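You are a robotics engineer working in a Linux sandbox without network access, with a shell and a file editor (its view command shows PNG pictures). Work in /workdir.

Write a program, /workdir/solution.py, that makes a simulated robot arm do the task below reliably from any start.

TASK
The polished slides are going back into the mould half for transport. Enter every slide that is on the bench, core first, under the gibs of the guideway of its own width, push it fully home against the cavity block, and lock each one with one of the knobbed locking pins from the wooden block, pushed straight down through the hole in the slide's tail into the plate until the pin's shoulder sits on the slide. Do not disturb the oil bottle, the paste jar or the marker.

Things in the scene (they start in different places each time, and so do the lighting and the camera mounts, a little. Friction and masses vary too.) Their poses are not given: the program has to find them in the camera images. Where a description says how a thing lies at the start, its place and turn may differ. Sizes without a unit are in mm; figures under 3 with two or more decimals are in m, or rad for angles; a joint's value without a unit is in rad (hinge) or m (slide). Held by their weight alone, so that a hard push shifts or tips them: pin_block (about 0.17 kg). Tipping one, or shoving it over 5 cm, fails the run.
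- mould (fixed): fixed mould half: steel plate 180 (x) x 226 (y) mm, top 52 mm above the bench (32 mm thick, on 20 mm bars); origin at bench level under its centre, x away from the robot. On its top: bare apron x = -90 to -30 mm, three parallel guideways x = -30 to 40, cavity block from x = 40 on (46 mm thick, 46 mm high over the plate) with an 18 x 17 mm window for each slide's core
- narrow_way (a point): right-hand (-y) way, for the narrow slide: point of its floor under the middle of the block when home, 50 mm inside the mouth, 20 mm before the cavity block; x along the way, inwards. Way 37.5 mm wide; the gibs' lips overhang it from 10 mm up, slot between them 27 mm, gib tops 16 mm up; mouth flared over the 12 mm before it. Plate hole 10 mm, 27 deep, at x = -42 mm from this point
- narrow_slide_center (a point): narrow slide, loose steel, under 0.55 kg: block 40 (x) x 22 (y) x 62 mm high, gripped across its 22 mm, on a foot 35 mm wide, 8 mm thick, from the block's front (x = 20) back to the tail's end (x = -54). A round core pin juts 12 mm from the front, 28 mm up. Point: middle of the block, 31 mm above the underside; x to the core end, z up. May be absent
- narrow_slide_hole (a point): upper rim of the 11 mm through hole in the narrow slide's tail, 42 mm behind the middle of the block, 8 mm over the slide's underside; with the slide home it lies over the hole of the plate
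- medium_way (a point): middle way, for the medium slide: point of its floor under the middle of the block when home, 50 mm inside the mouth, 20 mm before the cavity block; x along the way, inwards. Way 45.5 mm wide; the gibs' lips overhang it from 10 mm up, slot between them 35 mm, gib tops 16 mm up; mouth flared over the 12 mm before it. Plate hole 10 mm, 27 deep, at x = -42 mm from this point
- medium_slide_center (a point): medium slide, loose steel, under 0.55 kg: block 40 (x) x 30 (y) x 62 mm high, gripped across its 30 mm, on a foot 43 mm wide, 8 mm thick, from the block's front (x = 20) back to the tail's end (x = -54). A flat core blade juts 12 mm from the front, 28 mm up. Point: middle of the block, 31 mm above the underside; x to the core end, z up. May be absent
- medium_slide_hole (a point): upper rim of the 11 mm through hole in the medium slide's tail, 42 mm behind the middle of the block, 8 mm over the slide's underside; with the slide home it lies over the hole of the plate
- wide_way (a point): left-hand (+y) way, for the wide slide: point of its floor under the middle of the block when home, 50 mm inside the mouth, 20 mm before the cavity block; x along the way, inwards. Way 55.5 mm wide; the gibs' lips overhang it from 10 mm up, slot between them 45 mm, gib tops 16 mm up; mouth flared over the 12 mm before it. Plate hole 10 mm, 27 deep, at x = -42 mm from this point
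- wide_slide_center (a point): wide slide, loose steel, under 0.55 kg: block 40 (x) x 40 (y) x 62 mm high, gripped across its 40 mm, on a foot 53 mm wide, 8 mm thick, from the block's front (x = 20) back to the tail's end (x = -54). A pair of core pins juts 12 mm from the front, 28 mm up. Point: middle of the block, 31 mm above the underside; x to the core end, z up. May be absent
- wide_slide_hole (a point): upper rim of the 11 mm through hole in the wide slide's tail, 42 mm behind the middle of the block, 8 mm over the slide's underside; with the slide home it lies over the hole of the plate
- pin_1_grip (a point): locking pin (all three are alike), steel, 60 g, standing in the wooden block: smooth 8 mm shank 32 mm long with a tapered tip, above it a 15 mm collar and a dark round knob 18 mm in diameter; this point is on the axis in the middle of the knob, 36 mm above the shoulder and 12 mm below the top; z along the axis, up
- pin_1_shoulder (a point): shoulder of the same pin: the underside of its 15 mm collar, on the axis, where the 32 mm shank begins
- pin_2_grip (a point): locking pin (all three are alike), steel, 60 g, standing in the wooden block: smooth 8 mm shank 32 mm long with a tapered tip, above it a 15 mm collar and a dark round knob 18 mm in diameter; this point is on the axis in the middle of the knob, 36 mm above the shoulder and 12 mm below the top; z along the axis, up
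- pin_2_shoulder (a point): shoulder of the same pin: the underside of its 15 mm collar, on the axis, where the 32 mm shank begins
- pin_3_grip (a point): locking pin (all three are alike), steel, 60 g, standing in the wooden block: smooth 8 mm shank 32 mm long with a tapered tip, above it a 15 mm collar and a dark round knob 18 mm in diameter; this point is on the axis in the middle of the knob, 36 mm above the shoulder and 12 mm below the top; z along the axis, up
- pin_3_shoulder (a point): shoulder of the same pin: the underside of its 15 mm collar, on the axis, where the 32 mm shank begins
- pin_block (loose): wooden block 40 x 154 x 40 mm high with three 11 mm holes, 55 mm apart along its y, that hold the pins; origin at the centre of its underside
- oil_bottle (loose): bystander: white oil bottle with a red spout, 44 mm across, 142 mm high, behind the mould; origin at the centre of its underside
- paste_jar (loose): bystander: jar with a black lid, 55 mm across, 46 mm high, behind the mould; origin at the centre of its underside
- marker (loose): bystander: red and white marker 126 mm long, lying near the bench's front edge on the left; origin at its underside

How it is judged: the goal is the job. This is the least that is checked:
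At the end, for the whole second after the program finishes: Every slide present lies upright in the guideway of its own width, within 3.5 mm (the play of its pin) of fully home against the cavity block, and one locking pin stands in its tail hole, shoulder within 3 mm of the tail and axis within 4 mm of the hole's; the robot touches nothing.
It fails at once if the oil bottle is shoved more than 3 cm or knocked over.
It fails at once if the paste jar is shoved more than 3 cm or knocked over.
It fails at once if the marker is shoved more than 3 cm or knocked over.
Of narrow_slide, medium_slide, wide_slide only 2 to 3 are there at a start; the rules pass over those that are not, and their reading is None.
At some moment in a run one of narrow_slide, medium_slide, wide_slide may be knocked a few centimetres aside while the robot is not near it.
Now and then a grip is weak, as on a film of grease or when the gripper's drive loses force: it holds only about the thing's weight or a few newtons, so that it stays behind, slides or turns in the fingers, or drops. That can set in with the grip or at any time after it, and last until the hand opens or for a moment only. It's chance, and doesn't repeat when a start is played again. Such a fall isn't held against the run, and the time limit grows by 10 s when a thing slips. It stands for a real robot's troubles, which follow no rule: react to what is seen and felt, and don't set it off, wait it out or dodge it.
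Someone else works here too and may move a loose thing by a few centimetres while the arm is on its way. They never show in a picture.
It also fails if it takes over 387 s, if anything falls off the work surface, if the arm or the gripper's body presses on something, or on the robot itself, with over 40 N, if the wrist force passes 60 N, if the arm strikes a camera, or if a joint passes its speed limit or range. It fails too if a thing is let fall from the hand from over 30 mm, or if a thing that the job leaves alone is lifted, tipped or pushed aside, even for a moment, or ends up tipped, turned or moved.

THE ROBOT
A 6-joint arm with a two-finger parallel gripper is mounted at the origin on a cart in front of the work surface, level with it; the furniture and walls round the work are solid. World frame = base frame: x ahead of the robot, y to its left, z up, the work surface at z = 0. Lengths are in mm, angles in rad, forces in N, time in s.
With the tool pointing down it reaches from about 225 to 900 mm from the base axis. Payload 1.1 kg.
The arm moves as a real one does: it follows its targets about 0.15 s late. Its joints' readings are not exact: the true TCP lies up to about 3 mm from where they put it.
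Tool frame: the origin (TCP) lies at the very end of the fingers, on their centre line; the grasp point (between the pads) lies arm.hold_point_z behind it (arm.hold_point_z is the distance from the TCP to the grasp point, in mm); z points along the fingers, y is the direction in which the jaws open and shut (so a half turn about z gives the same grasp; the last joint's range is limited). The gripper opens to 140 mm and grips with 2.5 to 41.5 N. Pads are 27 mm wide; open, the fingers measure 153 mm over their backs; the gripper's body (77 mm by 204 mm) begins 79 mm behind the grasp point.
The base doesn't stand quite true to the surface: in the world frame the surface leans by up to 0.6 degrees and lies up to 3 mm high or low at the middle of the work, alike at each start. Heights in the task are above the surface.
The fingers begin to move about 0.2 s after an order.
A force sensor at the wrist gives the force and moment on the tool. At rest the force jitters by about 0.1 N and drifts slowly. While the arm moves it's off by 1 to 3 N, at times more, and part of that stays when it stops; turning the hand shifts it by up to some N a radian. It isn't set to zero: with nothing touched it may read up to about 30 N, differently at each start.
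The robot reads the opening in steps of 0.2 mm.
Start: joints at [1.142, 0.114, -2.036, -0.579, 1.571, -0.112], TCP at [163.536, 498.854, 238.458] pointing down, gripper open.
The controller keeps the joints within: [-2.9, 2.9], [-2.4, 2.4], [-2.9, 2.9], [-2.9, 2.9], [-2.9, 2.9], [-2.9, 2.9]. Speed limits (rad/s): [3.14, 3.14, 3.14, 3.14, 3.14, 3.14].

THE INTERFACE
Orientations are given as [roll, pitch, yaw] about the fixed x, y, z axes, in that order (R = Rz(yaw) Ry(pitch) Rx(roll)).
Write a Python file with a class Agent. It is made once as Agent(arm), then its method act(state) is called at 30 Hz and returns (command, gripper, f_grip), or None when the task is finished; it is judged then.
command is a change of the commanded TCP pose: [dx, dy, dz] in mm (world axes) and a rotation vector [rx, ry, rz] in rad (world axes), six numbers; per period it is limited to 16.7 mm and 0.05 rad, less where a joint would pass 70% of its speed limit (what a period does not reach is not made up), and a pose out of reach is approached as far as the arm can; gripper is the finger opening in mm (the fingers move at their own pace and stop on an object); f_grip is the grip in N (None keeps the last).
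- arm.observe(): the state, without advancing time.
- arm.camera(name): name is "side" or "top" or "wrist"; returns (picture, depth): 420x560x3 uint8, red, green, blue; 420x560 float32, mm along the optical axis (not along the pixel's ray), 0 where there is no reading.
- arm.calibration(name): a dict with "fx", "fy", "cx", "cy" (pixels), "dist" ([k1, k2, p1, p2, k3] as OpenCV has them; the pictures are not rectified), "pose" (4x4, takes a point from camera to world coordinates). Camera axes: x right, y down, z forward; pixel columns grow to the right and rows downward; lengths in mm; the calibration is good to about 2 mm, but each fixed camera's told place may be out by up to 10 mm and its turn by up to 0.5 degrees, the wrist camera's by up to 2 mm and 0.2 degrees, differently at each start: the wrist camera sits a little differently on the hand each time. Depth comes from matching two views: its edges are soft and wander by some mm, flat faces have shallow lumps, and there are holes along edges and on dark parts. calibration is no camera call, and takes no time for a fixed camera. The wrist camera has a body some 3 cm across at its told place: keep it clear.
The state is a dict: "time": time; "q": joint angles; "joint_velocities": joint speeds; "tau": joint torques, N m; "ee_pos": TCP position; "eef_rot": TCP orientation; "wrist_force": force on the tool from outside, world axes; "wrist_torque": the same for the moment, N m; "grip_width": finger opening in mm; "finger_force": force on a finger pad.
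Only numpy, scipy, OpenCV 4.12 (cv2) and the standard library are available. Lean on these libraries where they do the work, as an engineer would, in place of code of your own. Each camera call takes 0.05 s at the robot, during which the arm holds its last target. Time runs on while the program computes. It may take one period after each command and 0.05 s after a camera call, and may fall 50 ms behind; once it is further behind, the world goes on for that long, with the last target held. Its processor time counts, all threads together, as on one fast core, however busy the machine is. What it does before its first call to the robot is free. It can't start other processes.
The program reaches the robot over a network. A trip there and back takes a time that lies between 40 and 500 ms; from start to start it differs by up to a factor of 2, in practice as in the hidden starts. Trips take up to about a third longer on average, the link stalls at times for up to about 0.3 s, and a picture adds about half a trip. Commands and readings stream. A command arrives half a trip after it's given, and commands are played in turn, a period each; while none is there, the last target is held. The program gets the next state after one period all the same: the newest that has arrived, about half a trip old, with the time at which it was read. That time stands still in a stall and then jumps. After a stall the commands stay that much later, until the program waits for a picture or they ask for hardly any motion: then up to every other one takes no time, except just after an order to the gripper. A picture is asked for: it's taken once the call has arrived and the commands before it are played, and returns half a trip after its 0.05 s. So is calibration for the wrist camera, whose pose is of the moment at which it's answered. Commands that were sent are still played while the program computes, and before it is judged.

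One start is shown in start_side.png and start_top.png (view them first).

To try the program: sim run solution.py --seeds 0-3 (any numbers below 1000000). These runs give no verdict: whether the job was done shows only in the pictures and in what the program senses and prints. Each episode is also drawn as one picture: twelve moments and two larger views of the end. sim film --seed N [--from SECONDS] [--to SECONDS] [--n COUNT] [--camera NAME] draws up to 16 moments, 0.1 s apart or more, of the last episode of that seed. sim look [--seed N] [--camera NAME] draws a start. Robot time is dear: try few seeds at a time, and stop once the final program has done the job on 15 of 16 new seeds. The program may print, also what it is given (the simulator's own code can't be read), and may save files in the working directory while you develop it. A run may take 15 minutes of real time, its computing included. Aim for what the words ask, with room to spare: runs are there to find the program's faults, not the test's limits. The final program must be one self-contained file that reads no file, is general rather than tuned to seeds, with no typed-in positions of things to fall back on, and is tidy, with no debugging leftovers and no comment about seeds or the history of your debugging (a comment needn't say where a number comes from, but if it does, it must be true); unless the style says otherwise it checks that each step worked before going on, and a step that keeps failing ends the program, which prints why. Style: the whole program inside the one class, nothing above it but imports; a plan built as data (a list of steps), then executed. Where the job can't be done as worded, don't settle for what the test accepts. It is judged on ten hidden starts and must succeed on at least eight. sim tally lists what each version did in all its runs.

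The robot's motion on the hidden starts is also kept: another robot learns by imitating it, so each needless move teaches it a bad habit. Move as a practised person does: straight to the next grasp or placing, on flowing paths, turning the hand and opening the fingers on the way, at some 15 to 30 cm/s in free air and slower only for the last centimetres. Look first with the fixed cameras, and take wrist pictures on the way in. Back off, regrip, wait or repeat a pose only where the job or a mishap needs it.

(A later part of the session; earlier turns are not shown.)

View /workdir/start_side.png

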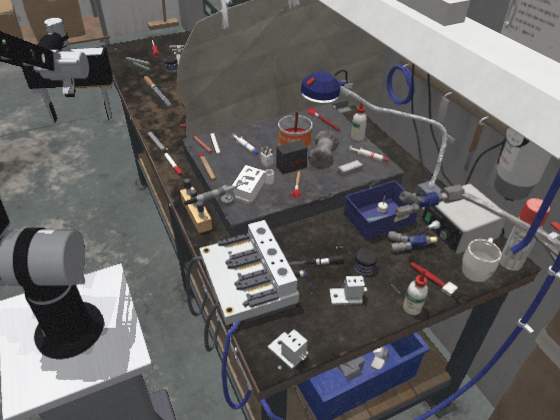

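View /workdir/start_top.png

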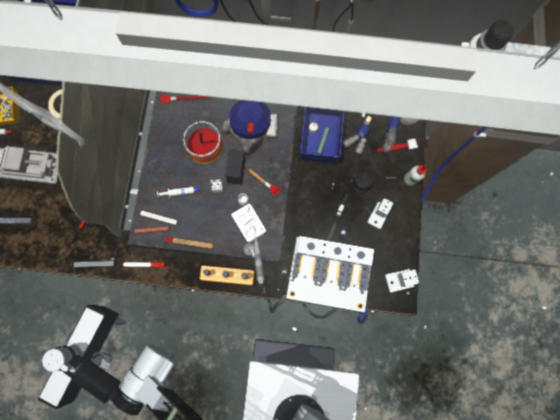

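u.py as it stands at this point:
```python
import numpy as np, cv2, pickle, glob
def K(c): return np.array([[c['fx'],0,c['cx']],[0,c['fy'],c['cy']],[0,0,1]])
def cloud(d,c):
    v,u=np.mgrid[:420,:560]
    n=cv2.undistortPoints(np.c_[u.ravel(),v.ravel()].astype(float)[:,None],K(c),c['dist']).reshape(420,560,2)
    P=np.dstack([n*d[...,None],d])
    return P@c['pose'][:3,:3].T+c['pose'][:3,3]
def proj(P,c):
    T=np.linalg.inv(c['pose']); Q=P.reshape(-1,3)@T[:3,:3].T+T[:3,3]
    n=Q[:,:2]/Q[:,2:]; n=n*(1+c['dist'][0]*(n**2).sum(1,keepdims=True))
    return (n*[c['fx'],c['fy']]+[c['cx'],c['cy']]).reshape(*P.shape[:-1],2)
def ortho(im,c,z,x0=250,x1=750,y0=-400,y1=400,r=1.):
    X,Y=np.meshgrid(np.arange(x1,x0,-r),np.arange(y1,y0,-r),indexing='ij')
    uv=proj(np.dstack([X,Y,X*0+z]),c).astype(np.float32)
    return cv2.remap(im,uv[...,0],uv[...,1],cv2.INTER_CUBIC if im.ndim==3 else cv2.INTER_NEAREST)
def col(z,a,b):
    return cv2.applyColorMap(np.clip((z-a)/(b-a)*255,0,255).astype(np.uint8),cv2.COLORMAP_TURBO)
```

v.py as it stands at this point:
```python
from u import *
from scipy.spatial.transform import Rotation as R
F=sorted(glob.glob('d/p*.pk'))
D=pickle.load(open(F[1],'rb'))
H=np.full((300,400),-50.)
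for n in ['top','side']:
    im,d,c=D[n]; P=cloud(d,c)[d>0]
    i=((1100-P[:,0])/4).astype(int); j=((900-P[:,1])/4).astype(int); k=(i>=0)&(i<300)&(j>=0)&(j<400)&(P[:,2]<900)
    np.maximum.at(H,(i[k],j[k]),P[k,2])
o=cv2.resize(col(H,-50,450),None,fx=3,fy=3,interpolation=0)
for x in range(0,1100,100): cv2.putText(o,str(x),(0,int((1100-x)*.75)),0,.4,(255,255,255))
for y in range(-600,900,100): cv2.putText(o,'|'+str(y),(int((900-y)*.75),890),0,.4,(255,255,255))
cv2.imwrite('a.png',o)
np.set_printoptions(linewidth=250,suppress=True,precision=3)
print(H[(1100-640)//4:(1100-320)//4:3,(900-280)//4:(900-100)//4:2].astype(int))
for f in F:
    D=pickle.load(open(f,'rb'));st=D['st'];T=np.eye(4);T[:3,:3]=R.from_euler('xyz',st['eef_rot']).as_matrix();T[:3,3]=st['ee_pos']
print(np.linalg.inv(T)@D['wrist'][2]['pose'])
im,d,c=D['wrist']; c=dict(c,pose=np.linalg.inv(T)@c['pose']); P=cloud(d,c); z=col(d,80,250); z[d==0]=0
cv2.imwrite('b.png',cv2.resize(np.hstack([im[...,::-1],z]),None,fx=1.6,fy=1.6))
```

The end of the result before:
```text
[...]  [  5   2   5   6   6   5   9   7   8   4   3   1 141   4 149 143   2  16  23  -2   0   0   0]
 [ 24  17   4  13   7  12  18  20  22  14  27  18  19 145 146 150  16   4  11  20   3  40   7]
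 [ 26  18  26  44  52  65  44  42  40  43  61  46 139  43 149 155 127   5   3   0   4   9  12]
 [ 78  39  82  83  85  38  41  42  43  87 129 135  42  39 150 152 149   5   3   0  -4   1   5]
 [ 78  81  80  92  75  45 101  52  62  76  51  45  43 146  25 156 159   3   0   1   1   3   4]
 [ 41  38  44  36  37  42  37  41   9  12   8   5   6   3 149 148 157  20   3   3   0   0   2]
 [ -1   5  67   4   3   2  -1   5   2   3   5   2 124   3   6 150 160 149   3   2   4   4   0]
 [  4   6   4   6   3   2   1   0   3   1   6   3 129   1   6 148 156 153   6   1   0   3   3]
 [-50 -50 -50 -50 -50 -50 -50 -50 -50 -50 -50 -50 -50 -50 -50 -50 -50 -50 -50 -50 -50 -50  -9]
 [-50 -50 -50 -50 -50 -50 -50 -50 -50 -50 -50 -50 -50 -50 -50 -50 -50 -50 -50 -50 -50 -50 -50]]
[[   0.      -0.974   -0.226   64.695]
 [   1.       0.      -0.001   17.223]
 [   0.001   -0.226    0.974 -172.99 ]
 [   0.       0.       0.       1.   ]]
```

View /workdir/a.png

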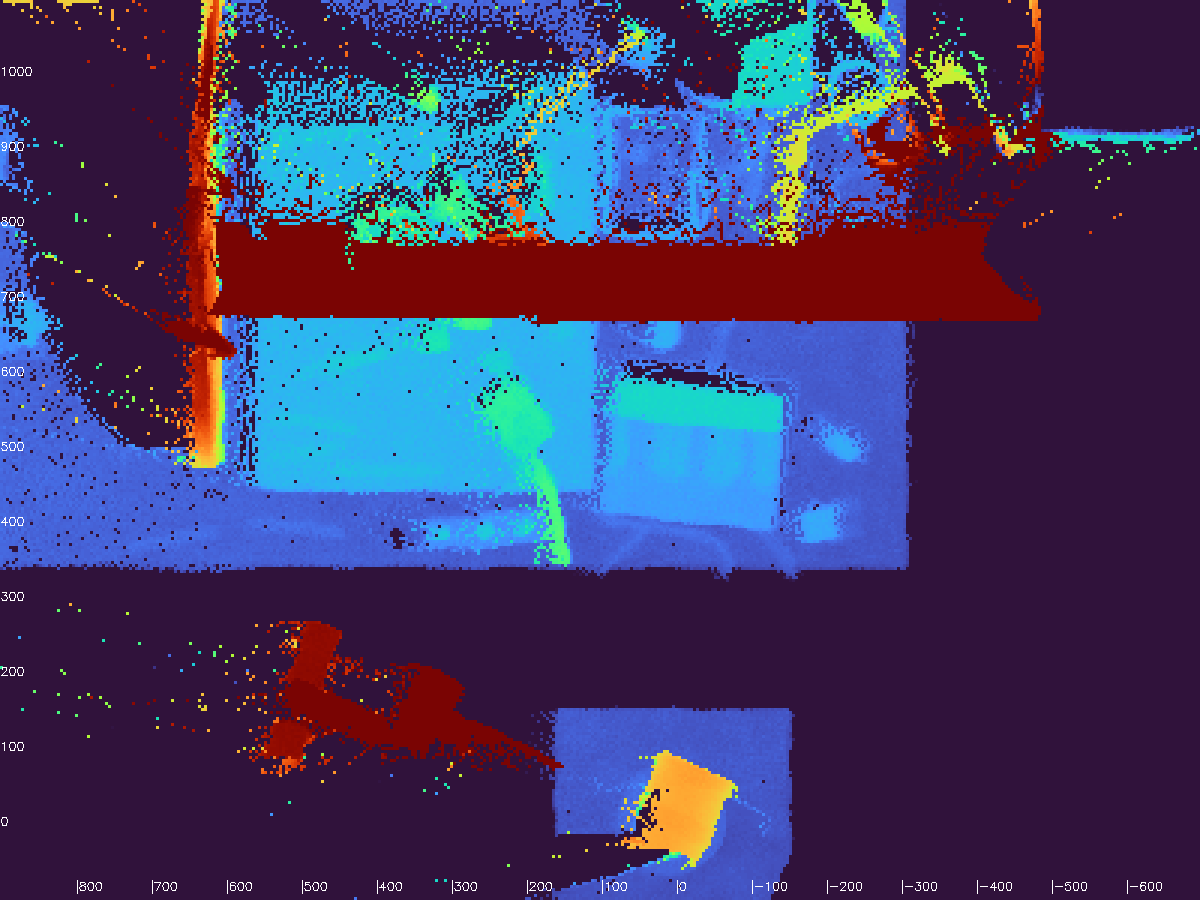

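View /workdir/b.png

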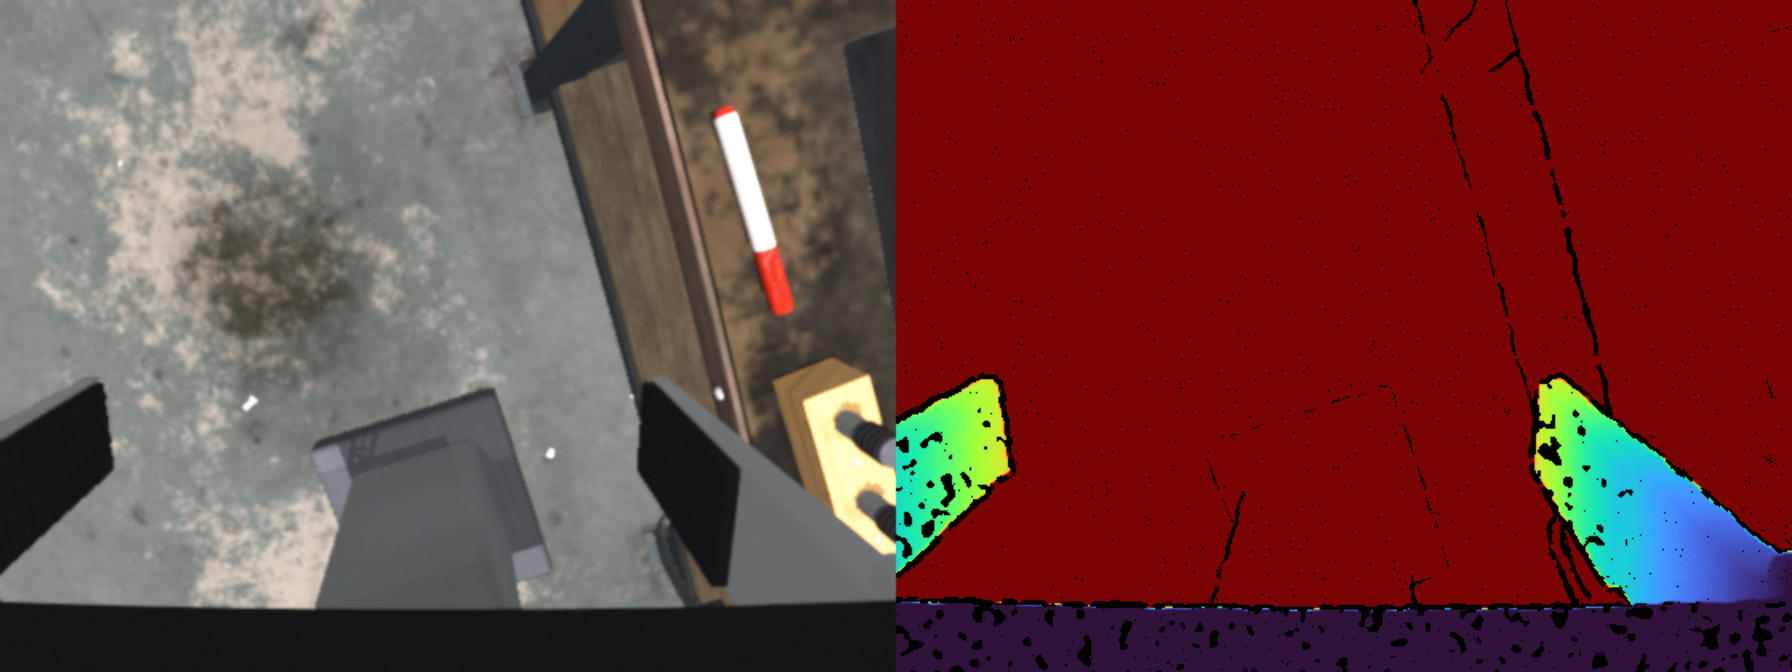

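```bash
cd /workdir; cat > rough.py <<'E'
from u import *
from scipy import ndimage as nd
def rough(im,d,c):
    P=cloud(d,c); z=P[...,2]
    zone=(d>0)&(P[...,0]>300)&(P[...,0]<800)&(abs(P[...,1])<450)
    z0=np.median(z[zone&(abs(z)<20)]); h=z-z0
    g=im.min(2); 
    def blobs(m):
        L,n=nd.label(nd.binary_opening(nd.binary_closing(m)))
        for i in range(1,n+1):
            k=(L==i)&(d>0)
            if k.sum()>20: yield k,cv2.minAreaRect(P[k][:,:2].astype(np.float32))
    out={'slides':[]}
    for k,r in blobs(zone&(h>86)&(h<110)):
        if 200<max(r[1])<250 and 35<min(r[1])<65:
            a=np.radians(r[2]); a=(a+np.pi/4)%(np.pi/2)-np.pi/4
            out['mould']=np.r_[np.array(r[0])-63*np.array([np.cos(a),np.sin(a)]),a]
    for k,r in blobs(zone&(h>40)):
        if max(r[1])<60 and 52<np.percentile(h[k],70)<70 and np.median(g[k])>100:
            ctr=P[k][:,:2].mean(0)
            t=(d>0)&(h<20)&(g>130)&(np.linalg.norm(P[...,:2]-ctr,axis=2)<60)&(np.linalg.norm(P[...,:2]-ctr,axis=2)>30)
            v=ctr-P[t][:,:2].mean(0)
            out['slides'].append(np.r_[ctr,np.arctan2(v[1],v[0])])
    f=im.astype(int)
    for k,r in blobs(zone&(h>25)&(h<95)&(f[...,0]-f[...,2]>50)):
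        if 130<max(r[1])<175 and 30<min(r[1])<60: out['block']=np.array(r[0])
    return out
if __name__=='__main__':
    np.set_printoptions(precision=2,suppress=True)
    for f in sorted(glob.glob('d/p*.pk')): print(rough(*pickle.load(open(f,'rb'))['top']))
E
python3 rough.py
cat > probe2_body.py <<'E'
from scipy.spatial.transform import Rotation as R
import time
class Agent:
    def __init__(s, arm):
        s.arm=arm; s.g=s.run(); s.w=140; s.D=[]; s.log=[]
    def act(s, st):
        s.st=st
        if hasattr(s,'p'): s.log.append(np.r_[st['time'],s.p,s.yaw,st['ee_pos'],st['eef_rot'],st['q'],st['wrist_force'],st['grip_width'],s.w])
        c=next(s.g,None)
        return None if c is None else (c,s.w,20)
    def go(s,p,yaw):
        p=np.array(p,float); d=p-s.p; dy=yaw-s.yaw
        n=int(30*max(np.linalg.norm(d)/180,abs(dy)/0.75,0.6)); t=np.linspace(0,1,n+1); u=np.diff(t**3*(10-15*t+6*t*t))
        for k in u:
            s.p=s.p+d*k; s.yaw+=dy*k
            yield np.r_[d*k,0,0,dy*k]
        for i in range(12): yield np.zeros(6)
    def pic(s,tag):
        im,d=s.arm.camera('wrist'); st=s.arm.observe(); c=s.arm.calibration('wrist')
        s.D.append((tag,im,d,c,st))
    def run(s):
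        s.p=s.st['ee_pos'].copy(); s.yaw=s.st['eef_rot'][2]
        im,d=s.arm.camera('top'); c=s.arm.calibration('top'); o=rough(im,d,c); print(o)
        s.D.append(('top',im,d,c,s.st)); s.w=45
        b=o['block']
        yield from s.go([b[0],b[1],200],np.pi/2); s.pic('pins')
        yield from s.go([b[0],b[1]+30,130],np.pi/2); s.pic('pins')
        yield from s.go([b[0],b[1],200],0); s.pic('pins')
        m=o['mould']; ex=np.array([np.cos(m[2]),np.sin(m[2])])
        yield from s.go([*(m[:2]-20*ex),200],m[2]); s.pic('mould')
        yield from s.go([*(m[:2]-22*ex),135],m[2]); s.pic('mould')
        s.w=70
        yield from s.go([*(m[:2]-64*ex),110],m[2]); s.pic('mould')
        yield from s.go([*(m[:2]-64*ex),160],m[2])
        for sl in o['slides']:
            q1=np.arctan2(sl[1],sl[0])-0.12
            y=q1+np.clip((sl[2]-q1+np.pi)%(2*np.pi)-np.pi,-2.8,2.8)
            yield from s.go([*sl[:2],160],y); s.pic('slide')
            yield from s.go([*sl[:2],100],y); s.pic('slide')
            yield from s.go([*sl[:2],160],y)
        n='d/w%d.pk'%(time.time()*1000%1e9); print(n)
        pickle.dump((s.D,np.array(s.log)),open('/workdir/'+n,'wb'))
E
(cat u.py; sed -e '1d' -e '/^if __name/,$d' rough.py; cat probe2_body.py) > probe2.py
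```

```text
{'slides': [array([ 586.34, -238.84,    1.51]), array([ 481.67, -265.78,   -2.94])], 'mould': array([599.56, -56.72,  -0.13]), 'block': array([396.94, 298.36])}
{'slides': [array([656.31,  10.41,  -3.01]), array([ 504.32, -226.4 ,   -2.42]), array([ 401.72, -194.49,    1.73]), array([392.58, 251.89,  -2.02]), array([387.73, 309.04,   2.22])], 'mould': array([497.18, -28.26,  -0.12]), 'block': array([393.13, 252.37])}
{'slides': [array([ 683.41, -190.03,    0.46]), array([647.93,  28.77,   1.34]), array([ 474.27, -229.08,    0.33])], 'mould': array([421.29, -38.15,   0.03]), 'block': array([388.27, 244.7 ])}
{'slides': [array([680.64,  50.45,  -0.39]), array([ 591.08, -195.68,   -1.19]), array([ 461.29, -192.12,   -2.44])], 'mould': array([501.92,   5.25,   0.13]), 'block': array([370.5 , 299.76])}
{'slides': [array([580.82,   4.15,  -2.08]), array([ 571.73, -235.91,    2.64]), array([389.34, 324.69,   1.24]), array([391.36, 275.24,  -0.53]), array([389.44, 218.29,  -1.23])], 'mould': array([ 427.44, -130.14,   -0.03]), 'block': array([389.93, 273.04])}
{'slides': [array([685.35,   2.46,  -1.88]), array([ 541.04, -263.13,   -1.99])], 'mould': array([521.59, -13.2 ,  -0.05]), 'block': array([384.81, 272.34])}
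{'slides': [array([697.43,  29.82,   0.99]), array([ 641.07, -228.79,    1.22]), array([ 521.68, -222.06,    0.82])], 'mould': array([517.97, -16.96,  -0.12]), 'block': array([372.43, 303.07])}
{'slides': [array([711.9 ,  43.86,   1.15]), array([ 603.63, -199.49,    1.06]), array([390.85, 238.62,  -2.05])], 'mould': array([515.69,  -7.1 ,  -0.07]), 'block': array([386.69, 295.99])}
```

```bash
cd /workdir; sed -i "s/^    return out/    out['slides']=[s for s in out['slides'] if np.linalg.norm(s[:2]-out['block'])>100]\n    return out/" rough.py; (cat u.py; sed -e '1d' -e '/^if __name/,$d' rough.py; cat probe2_body.py) > probe2.py; time sim run probe2.py --seeds 1-2
```

```text
seed 1: ran (33.71 s, 0.15 s of it while the program computed)
  peaks (forces smoothed over 0.04 s; joint_speed as a share of its limit): {'wrist_N': 1.0, 'joint_speed': 0.42}
  printed:
    {'slides': [array([ 6.80640869e+02,  5.04485315e+01, -3.94805977e-01]), array([ 591.07683838, -195.67998189,   -1.18597198]), array([ 461.29378433, -192.11533481,   -2.4416799 ])], 'mould': array([5.01921896e+02, 5.25338830e+00, 1.33558211e-01]), 'block': array([370.49630737, 299.76052856])}
    d/w217159116.pk
seed 2: ran (36.83 s, 0.16 s of it while the program computed)
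  peaks (forces smoothed over 0.04 s; joint_speed as a share of its limit): {'wrist_N': 0.99, 'joint_speed': 0.47}; upsets: ['narrow_slide was moved 19 mm at 22.6 s']
  printed:
    {'slides': [array([656.31162976,  10.41113947,  -3.01228203]), array([ 504.32373982, -226.39715351,   -2.42147029]), array([ 401.72270873, -194.49167533,    1.73193217])], 'mould': array([ 4.97183238e+02, -2.82579823e+01, -1.16262295e-01]), 'block': array([393.12625122, 252.37191772])}
    d/w217161747.pk
seed 1 drawn, picture: /workdir/pics/film_10_1.png
seed 2 drawn, picture: /workdir/pics/film_10_2.png
2 run

real	1m39.916s
user	0m0.058s
sys	0m0.020s
```

```bash
cd /workdir; cat > v.py <<'E'
from u import *
import sys
D,L=pickle.load(open(sys.argv[1],'rb'))
I=[x[1][...,::-1] for x in D[1:13]]
while len(I)%3: I.append(I[0]*0)
cv2.imwrite(sys.argv[2],np.vstack([np.hstack(I[i:i+3]) for i in range(0,len(I),3)]))
E
python3 v.py d/w217159116.pk a.png;python3 v.py d/w217161747.pk b.png
```

View /workdir/a.png

View /workdir/b.png

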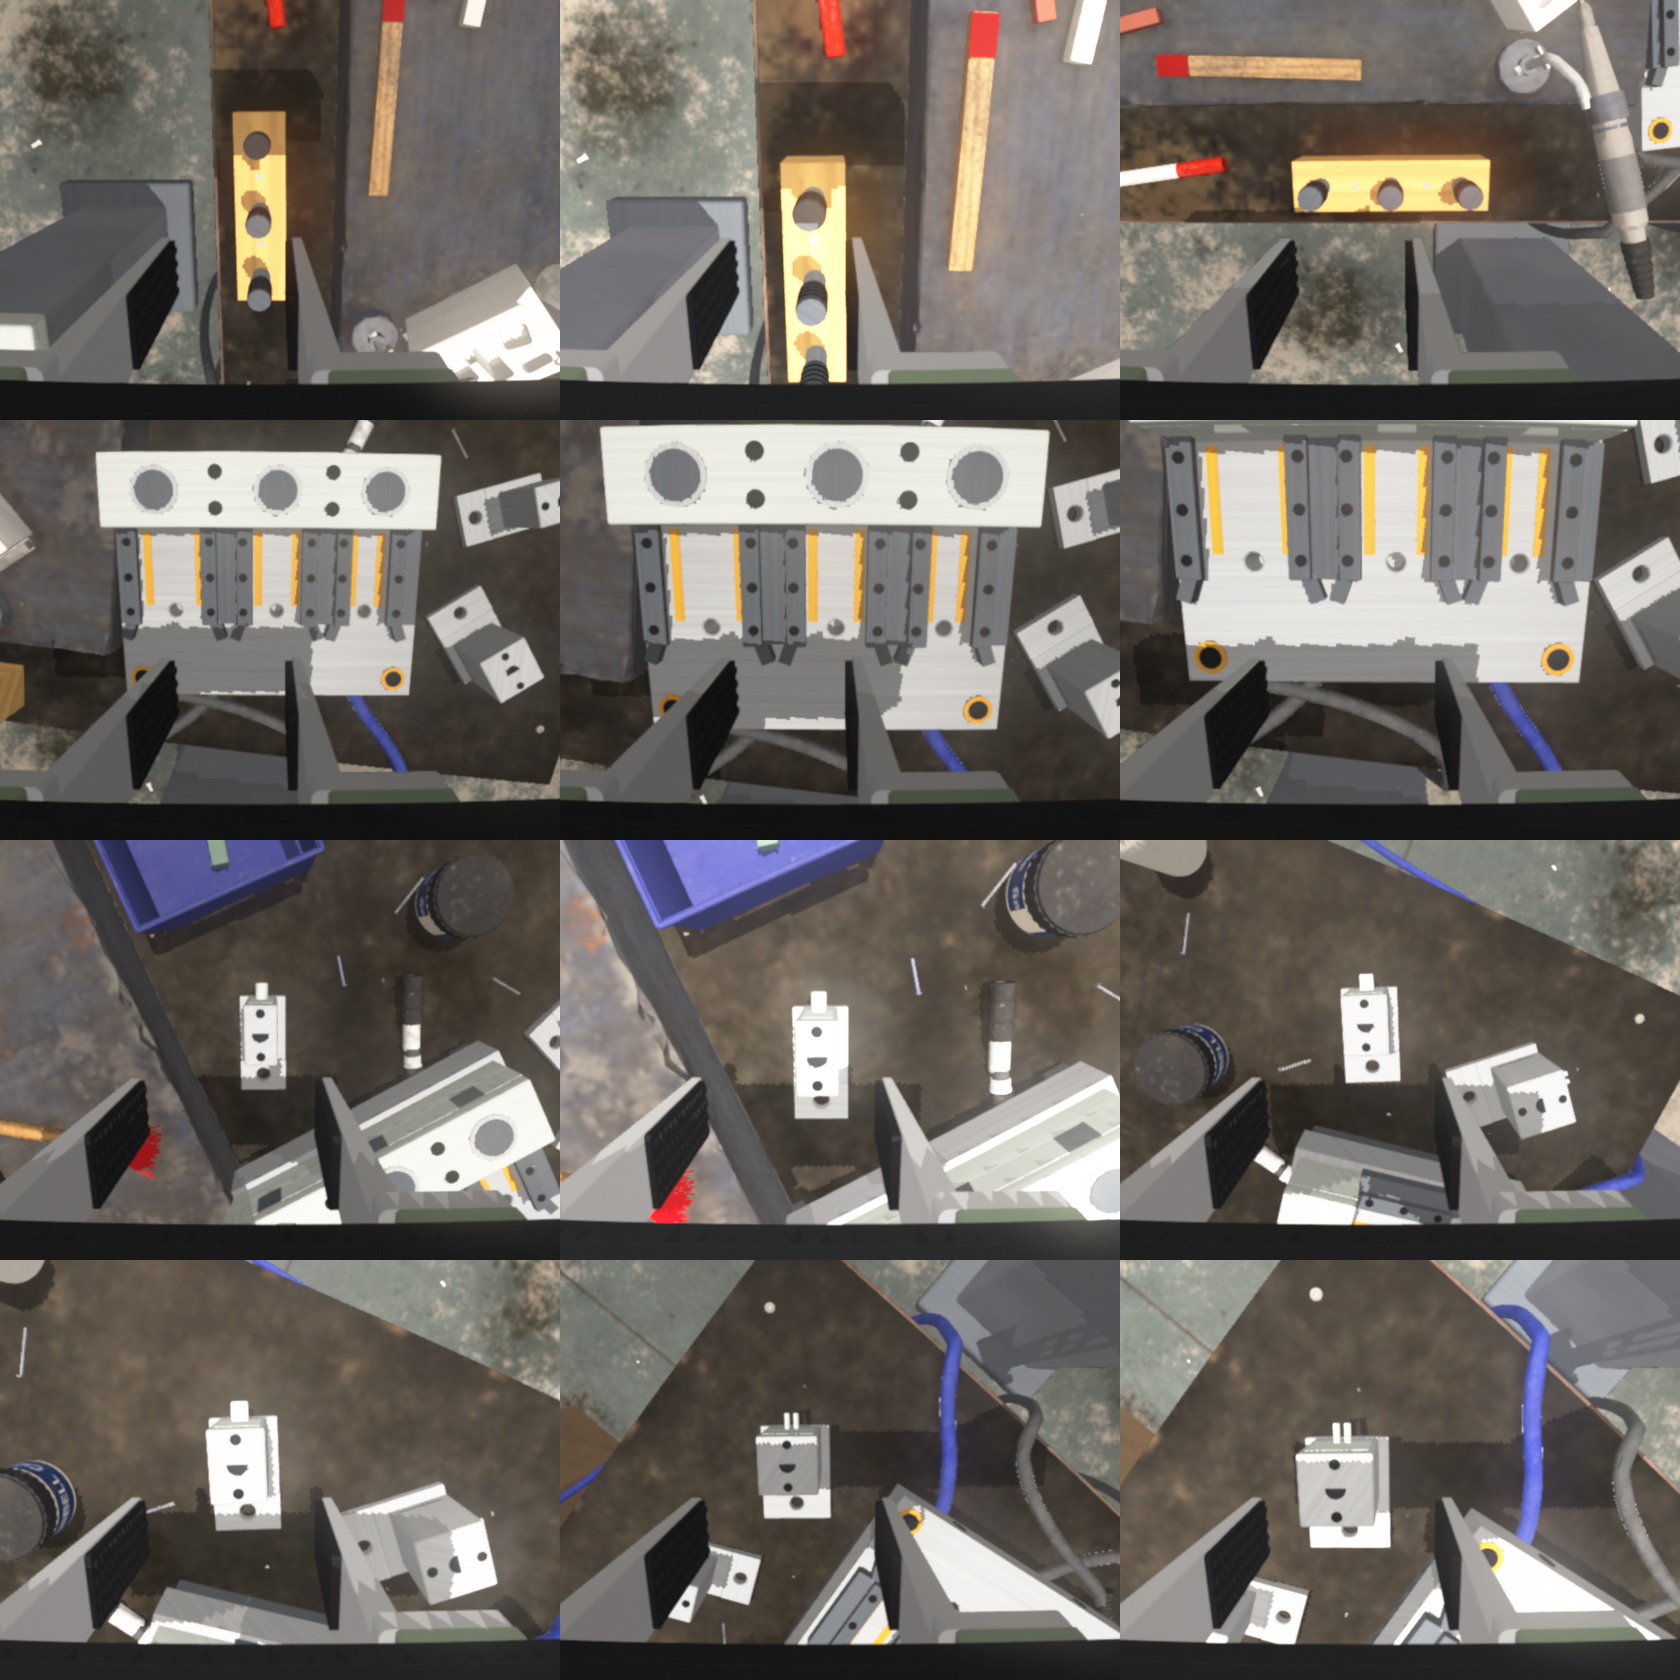

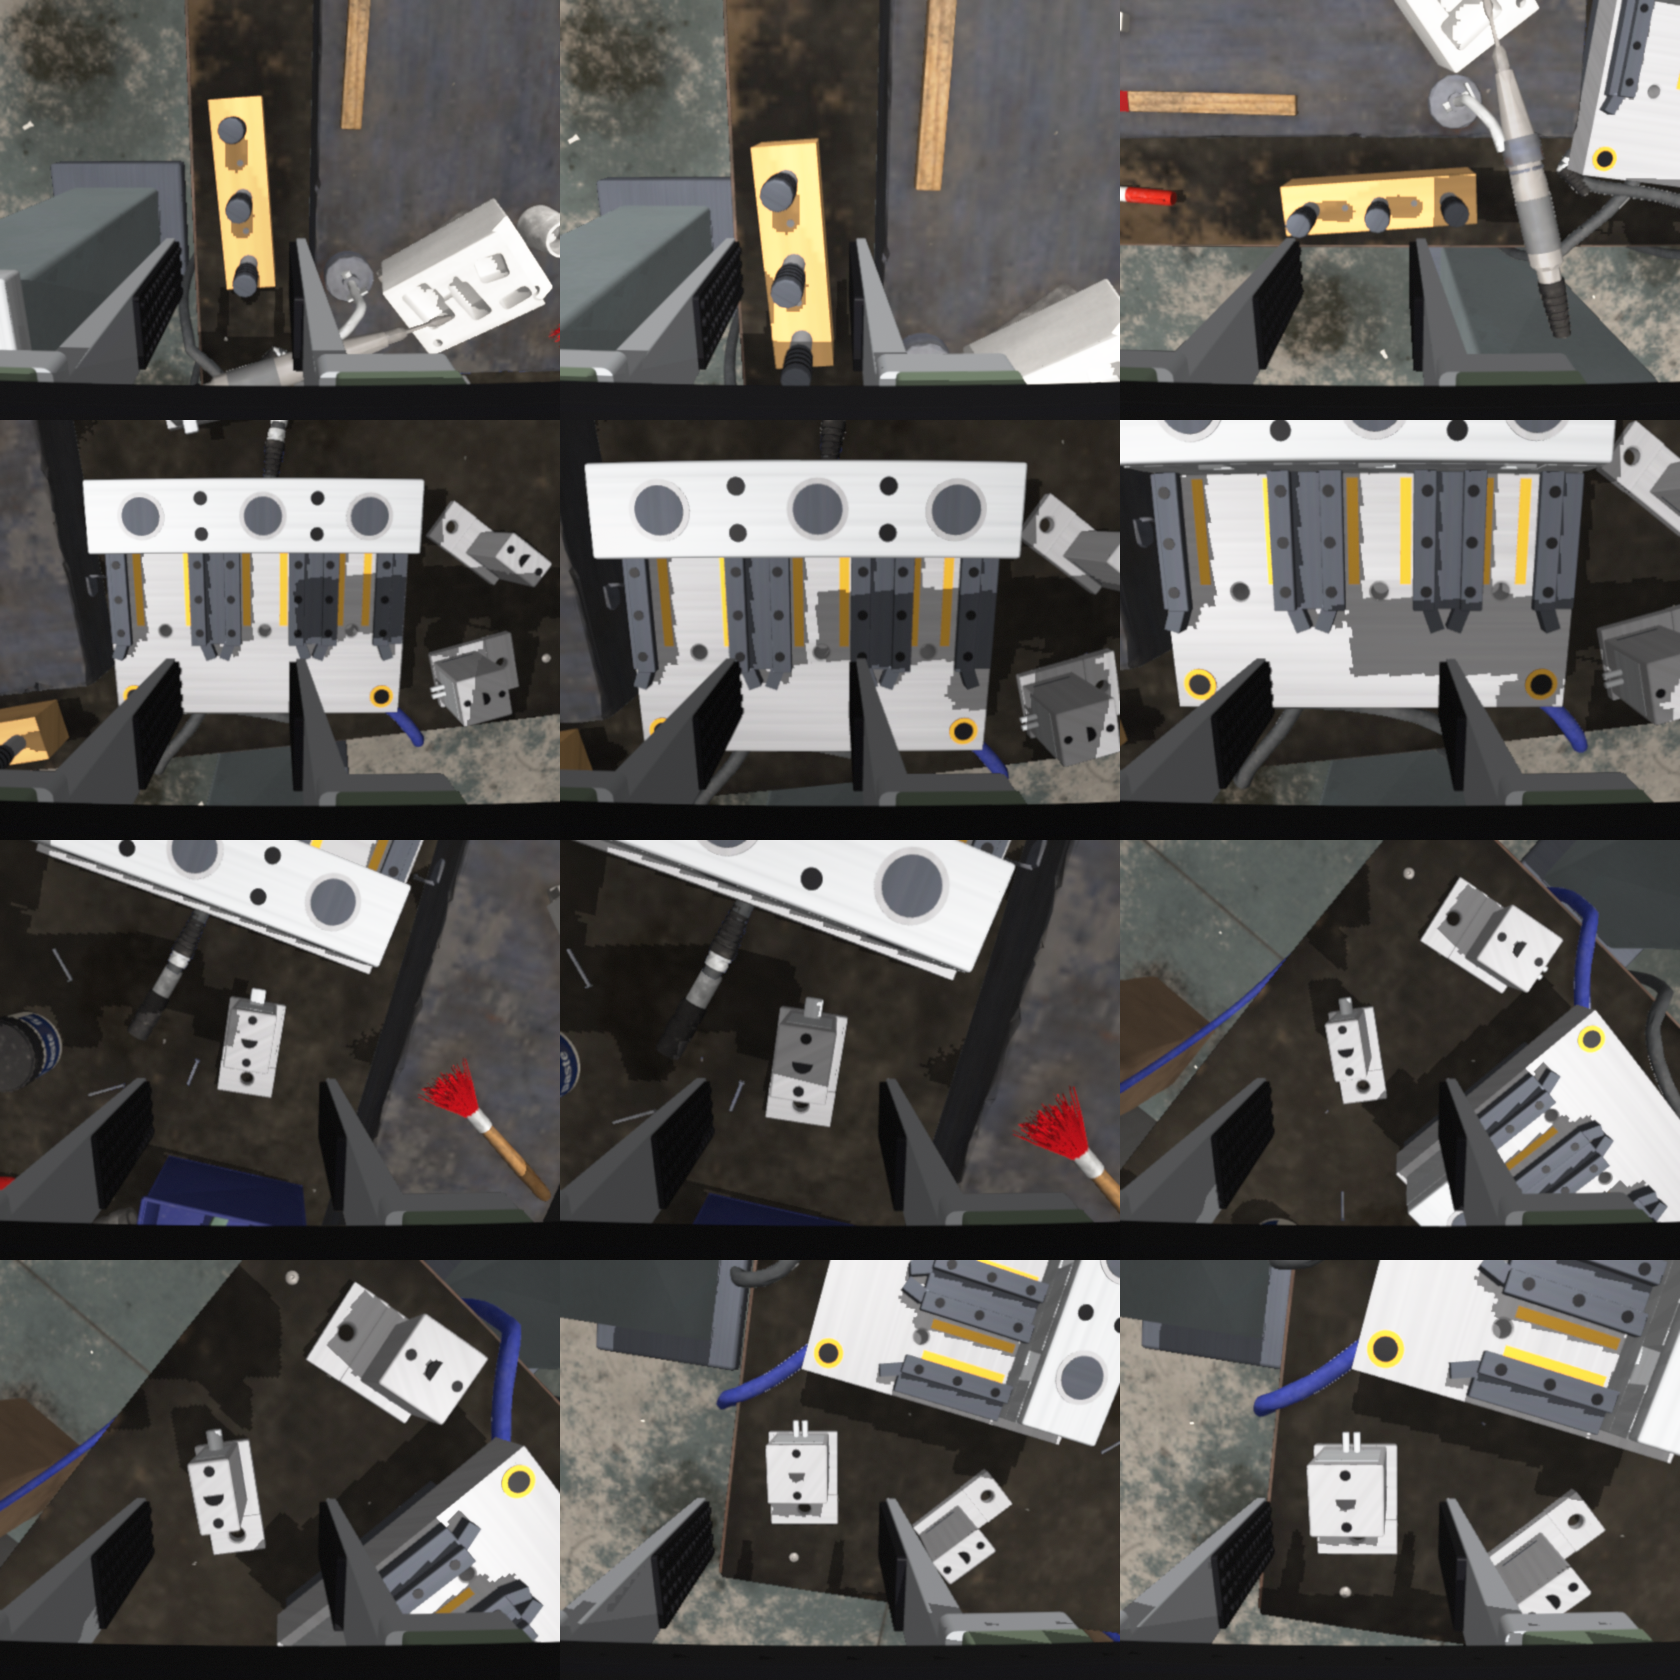

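```bash
cd /workdir; cat > v.py <<'E'
from u import *
from scipy.spatial.transform import Rotation as R
from scipy import ndimage as nd
np.set_printoptions(linewidth=200,suppress=True,precision=2)
def TT(st):
    T=np.eye(4);T[:3,:3]=R.from_euler('xyz',st['eef_rot']).as_matrix();T[:3,3]=st['ee_pos'];return T
O=[]
for f in ['d/w217159116.pk','d/w217161747.pk']:
    D,L=pickle.load(open(f,'rb'))
    for tag,im,d,c,st in D[4:7]:
        P=cloud(d,c); z=P[...,2]; g=im.min(2)
        for lo,hi in((45,60),(90,105),(-8,8),(62,75)):
            k=(z>lo)&(z<hi)&(d>0)&((g>150)|(lo in(-8,62))); k=nd.binary_erosion(k,iterations=3)
            if k.sum()<200: continue
            Q=P[k]; m=Q.mean(0); A=np.c_[Q[:,:2]-m[:2],np.ones(len(Q))]; s=np.linalg.lstsq(A,Q[:,2])[0]
            print(lo,k.sum(),m,s[:2]*57.3,np.std(A@s-Q[:,2]).round(2))
        print((np.linalg.inv(TT(st))@c['pose'])[:3,3])
    tag,im,d,c,st=D[5]
    z=col(cloud(d,c)[...,2],40,105); z[d==0]=0; O.append(z)
    tag,im,d,c,st=D[2]
    z=col(cloud(d,c)[...,2],30,100); z[d==0]=0; O.append(z)
    tag,im,d,c,st=D[8]
    z=col(cloud(d,c)[...,2],-5,70); z[d==0]=0; O.append(z)
cv2.imwrite('a.png',np.vstack([np.hstack(O[:3]),np.hstack(O[3:])]))
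tag,im,d,c,st=D[1]
P=cloud(d,dict(c,pose=np.linalg.inv(TT(st))@c['pose']))[d>0]
for z in range(0,-110,-6):
    k=(P[:,2]<z)&(P[:,2]>z-3)&(P[:,1]>0)
    if k.sum(): print(z,np.percentile(P[k][:,0],[2,98]),np.percentile(P[k][:,1],[2,98]))
print(L[:90:4,[0,1,2,3,4,5,6,7,10,17,18,19,20]])
E
python3 v.py
```

View /workdir/a.png

```text
45 10948 [487.05 -47.64  48.82] [ 1.38 -1.32] 2.43
90 15084 [570.42   4.58  93.85] [-0.13  0.41] 0.74
-8 47286 [ 486.03 -109.5    -4.46] [0.09 0.3 ] 2.32
62 3465 [509.05  31.81  64.3 ] [-0.18  0.66] 1.16
[  64.71   17.41 -172.96]
45 12980 [485.65 -28.96  47.61] [ 0.29 -0.6 ] 2.11
90 26828 [569.96   4.88  93.26] [-0.11  0.45] 0.71
-8 32380 [ 453.57 -103.5    -4.07] [0.71 0.33] 2.83
62 3425 [506.81  47.74  63.73] [0.02 0.4 ] 0.68
[  64.67   17.22 -172.61]
45 33343 [474.49  -2.46  47.7 ] [-0.06  0.44] 0.67
-8 38611 [ 430.83 -109.93   -4.02] [0.9  0.35] 2.52
62 9494 [513.85  18.41  64.22] [1.06 0.42] 1.16
[  64.62   17.24 -172.91]
45 14338 [447.95 -25.58  48.41] [ 0.85 -0.72] 1.67
90 14762 [548.45 -35.13  94.05] [-0.02  0.36] 0.73
-8 44749 [ 514.58 -134.38   -4.05] [-0.13  0.24] 2.01
62 3540 [493.37 -14.89  64.18] [-0.13  0.29] 0.78
[  64.74   17.39 -172.96]
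45 17086 [446.94 -16.45  47.74] [ 0.06 -0.16] 1.3
90 25424 [548.25 -34.19  93.44] [-0.03  0.34] 0.7
-8 35579 [ 501.1 -120.6   -4.1] [-0.24  0.05] 2.54
62 4085 [495.52   2.54  63.75] [0.06 0.3 ] 0.65
[  64.65   17.22 -172.54]
45 22913 [460.43   7.05  48.  ] [-0.08  0.22] 0.82
90 13165 [533.02 -33.76  93.78] [0.4  0.28] 0.71
-8 24982 [ 427.35 -116.45   -3.36] [1.01 0.22] 2.72
62 9236 [493.01 -16.04  63.96] [0.12 0.29] 0.71
[  64.63   17.22 -172.92]
0 [-58.15  10.97] [ 22.44 122.46]
-6 [-41.37  11.47] [22.29 86.61]
-12 [-49.54  11.63] [ 12.69 120.47]
-18 [-14.62  11.77] [22.24 36.01]
-24 [-13.57  11.54] [22.12 32.95]
-30 [-29.83  11.77] [21.93 34.76]
-36 [-12.37  11.86] [22.05 31.53]
-42 [-10.56  12.07] [21.9  33.22]
-48 [-18.02  11.83] [21.95 31.67]
-54 [-13.12  11.68] [22.43 30.42]
-60 [-11.14  11.79] [24.86 32.44]
-66 [-9.34 11.65] [24.88 34.11]
-72 [-6.54 11.76] [24.75 54.47]
-78 [-2.4  11.75] [24.86 68.83]
-84 [ 1.7  12.17] [24.85 63.01]
-90 [ 5.37 14.49] [ 6.01 63.5 ]
-96 [10.65 17.37] [23.89 50.88]
-102 [14.54 17.6 ] [24.55 52.07]
-108 [17.93 19.84] [ 1.85 64.25]
[[  0.4  163.23 498.15 237.71   1.25 163.22 498.16 237.73   1.25  -0.31  -4.29 -16.46 139.56]
 [  0.53 164.64 496.64 237.48   1.26 163.22 498.16 237.72   1.25  -0.33  -4.22 -16.42 139.56]
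 [  0.68 170.61 490.26 236.5    1.26 163.22 498.16 237.73   1.25  -0.38  -4.05 -16.39 139.56]
 [  0.82 182.9  477.13 234.49   1.28 163.97 497.74 238.11   1.26  -0.49  -3.88 -15.7  133.66]
 [  0.94 201.81 456.91 231.39   1.31 168.1  493.69 237.65   1.26  -1.3   -4.1  -16.09 108.9 ]
 [  1.07 226.49 430.52 227.34   1.34 177.38 483.93 236.12   1.28  -1.05  -4.7  -15.99  80.03]
 [  1.22 255.26 399.77 222.62   1.38 194.27 466.13 233.44   1.3   -2.06  -5.22 -16.21  50.68]
 [  1.35 285.86 367.04 217.6    1.42 216.5  442.64 229.93   1.33  -2.43  -4.42 -18.49  45.26]
 [  1.48 315.85 334.99 212.68   1.46 241.72 415.93 225.92   1.36   0.54  -3.74 -19.03  45.1 ]
 [  1.61 342.83 306.14 208.25   1.5  271.37 384.42 221.16   1.4    0.29  -4.06 -16.38  44.94]
 [  1.75 364.79 282.66 204.65   1.53 303.37 350.21 215.92   1.45  -0.45  -5.6  -17.08  44.94]
 [  1.88 380.43 265.94 202.08   1.55 331.48 320.03 211.87   1.48   0.14  -4.65 -14.91  44.94]
 [  2.02 389.44 256.32 200.61   1.57 355.45 294.15 208.11   1.52  -1.94  -3.02 -16.84  44.94]
 [  2.14 392.8  252.72 200.05   1.57 372.43 275.17 204.82   1.54  -0.24  -4.78 -16.27  44.94]
 [  2.28 393.13 252.37 200.     1.57 384.12 261.17 201.88   1.56   1.11  -4.82 -16.86  44.94]
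 [  2.41 393.13 252.37 200.     1.57 390.16 255.22 201.07   1.57  -0.7   -3.83 -16.38  44.94]
 [  2.55 393.13 252.37 200.     1.57 392.57 253.41 200.83   1.57  -0.61  -4.3  -16.76  44.94]
 [  3.22 393.13 252.42 199.89   1.57 393.4  253.11 200.74   1.57  -0.51  -4.37 -16.57  44.94]
 [  3.33 393.13 256.42 190.55   1.57 393.43 253.07 200.74   1.57  -0.32  -4.39 -16.35  44.94]
 [  3.48 393.13 267.37 165.     1.57 393.5  253.1  200.72   1.57  -0.58  -4.32 -16.43  44.94]
 [  3.62 393.13 278.32 139.45   1.57 395.5  255.26 197.75   1.57  -1.    -5.54 -15.12  44.94]
 [  3.74 393.13 282.32 130.11   1.57 395.86 262.43 181.27   1.57  -0.27  -5.59 -15.96  44.94]
 [  3.88 393.13 282.37 130.     1.57 395.16 272.79 154.73   1.57  -0.96  -3.1  -15.27  44.94]]
```

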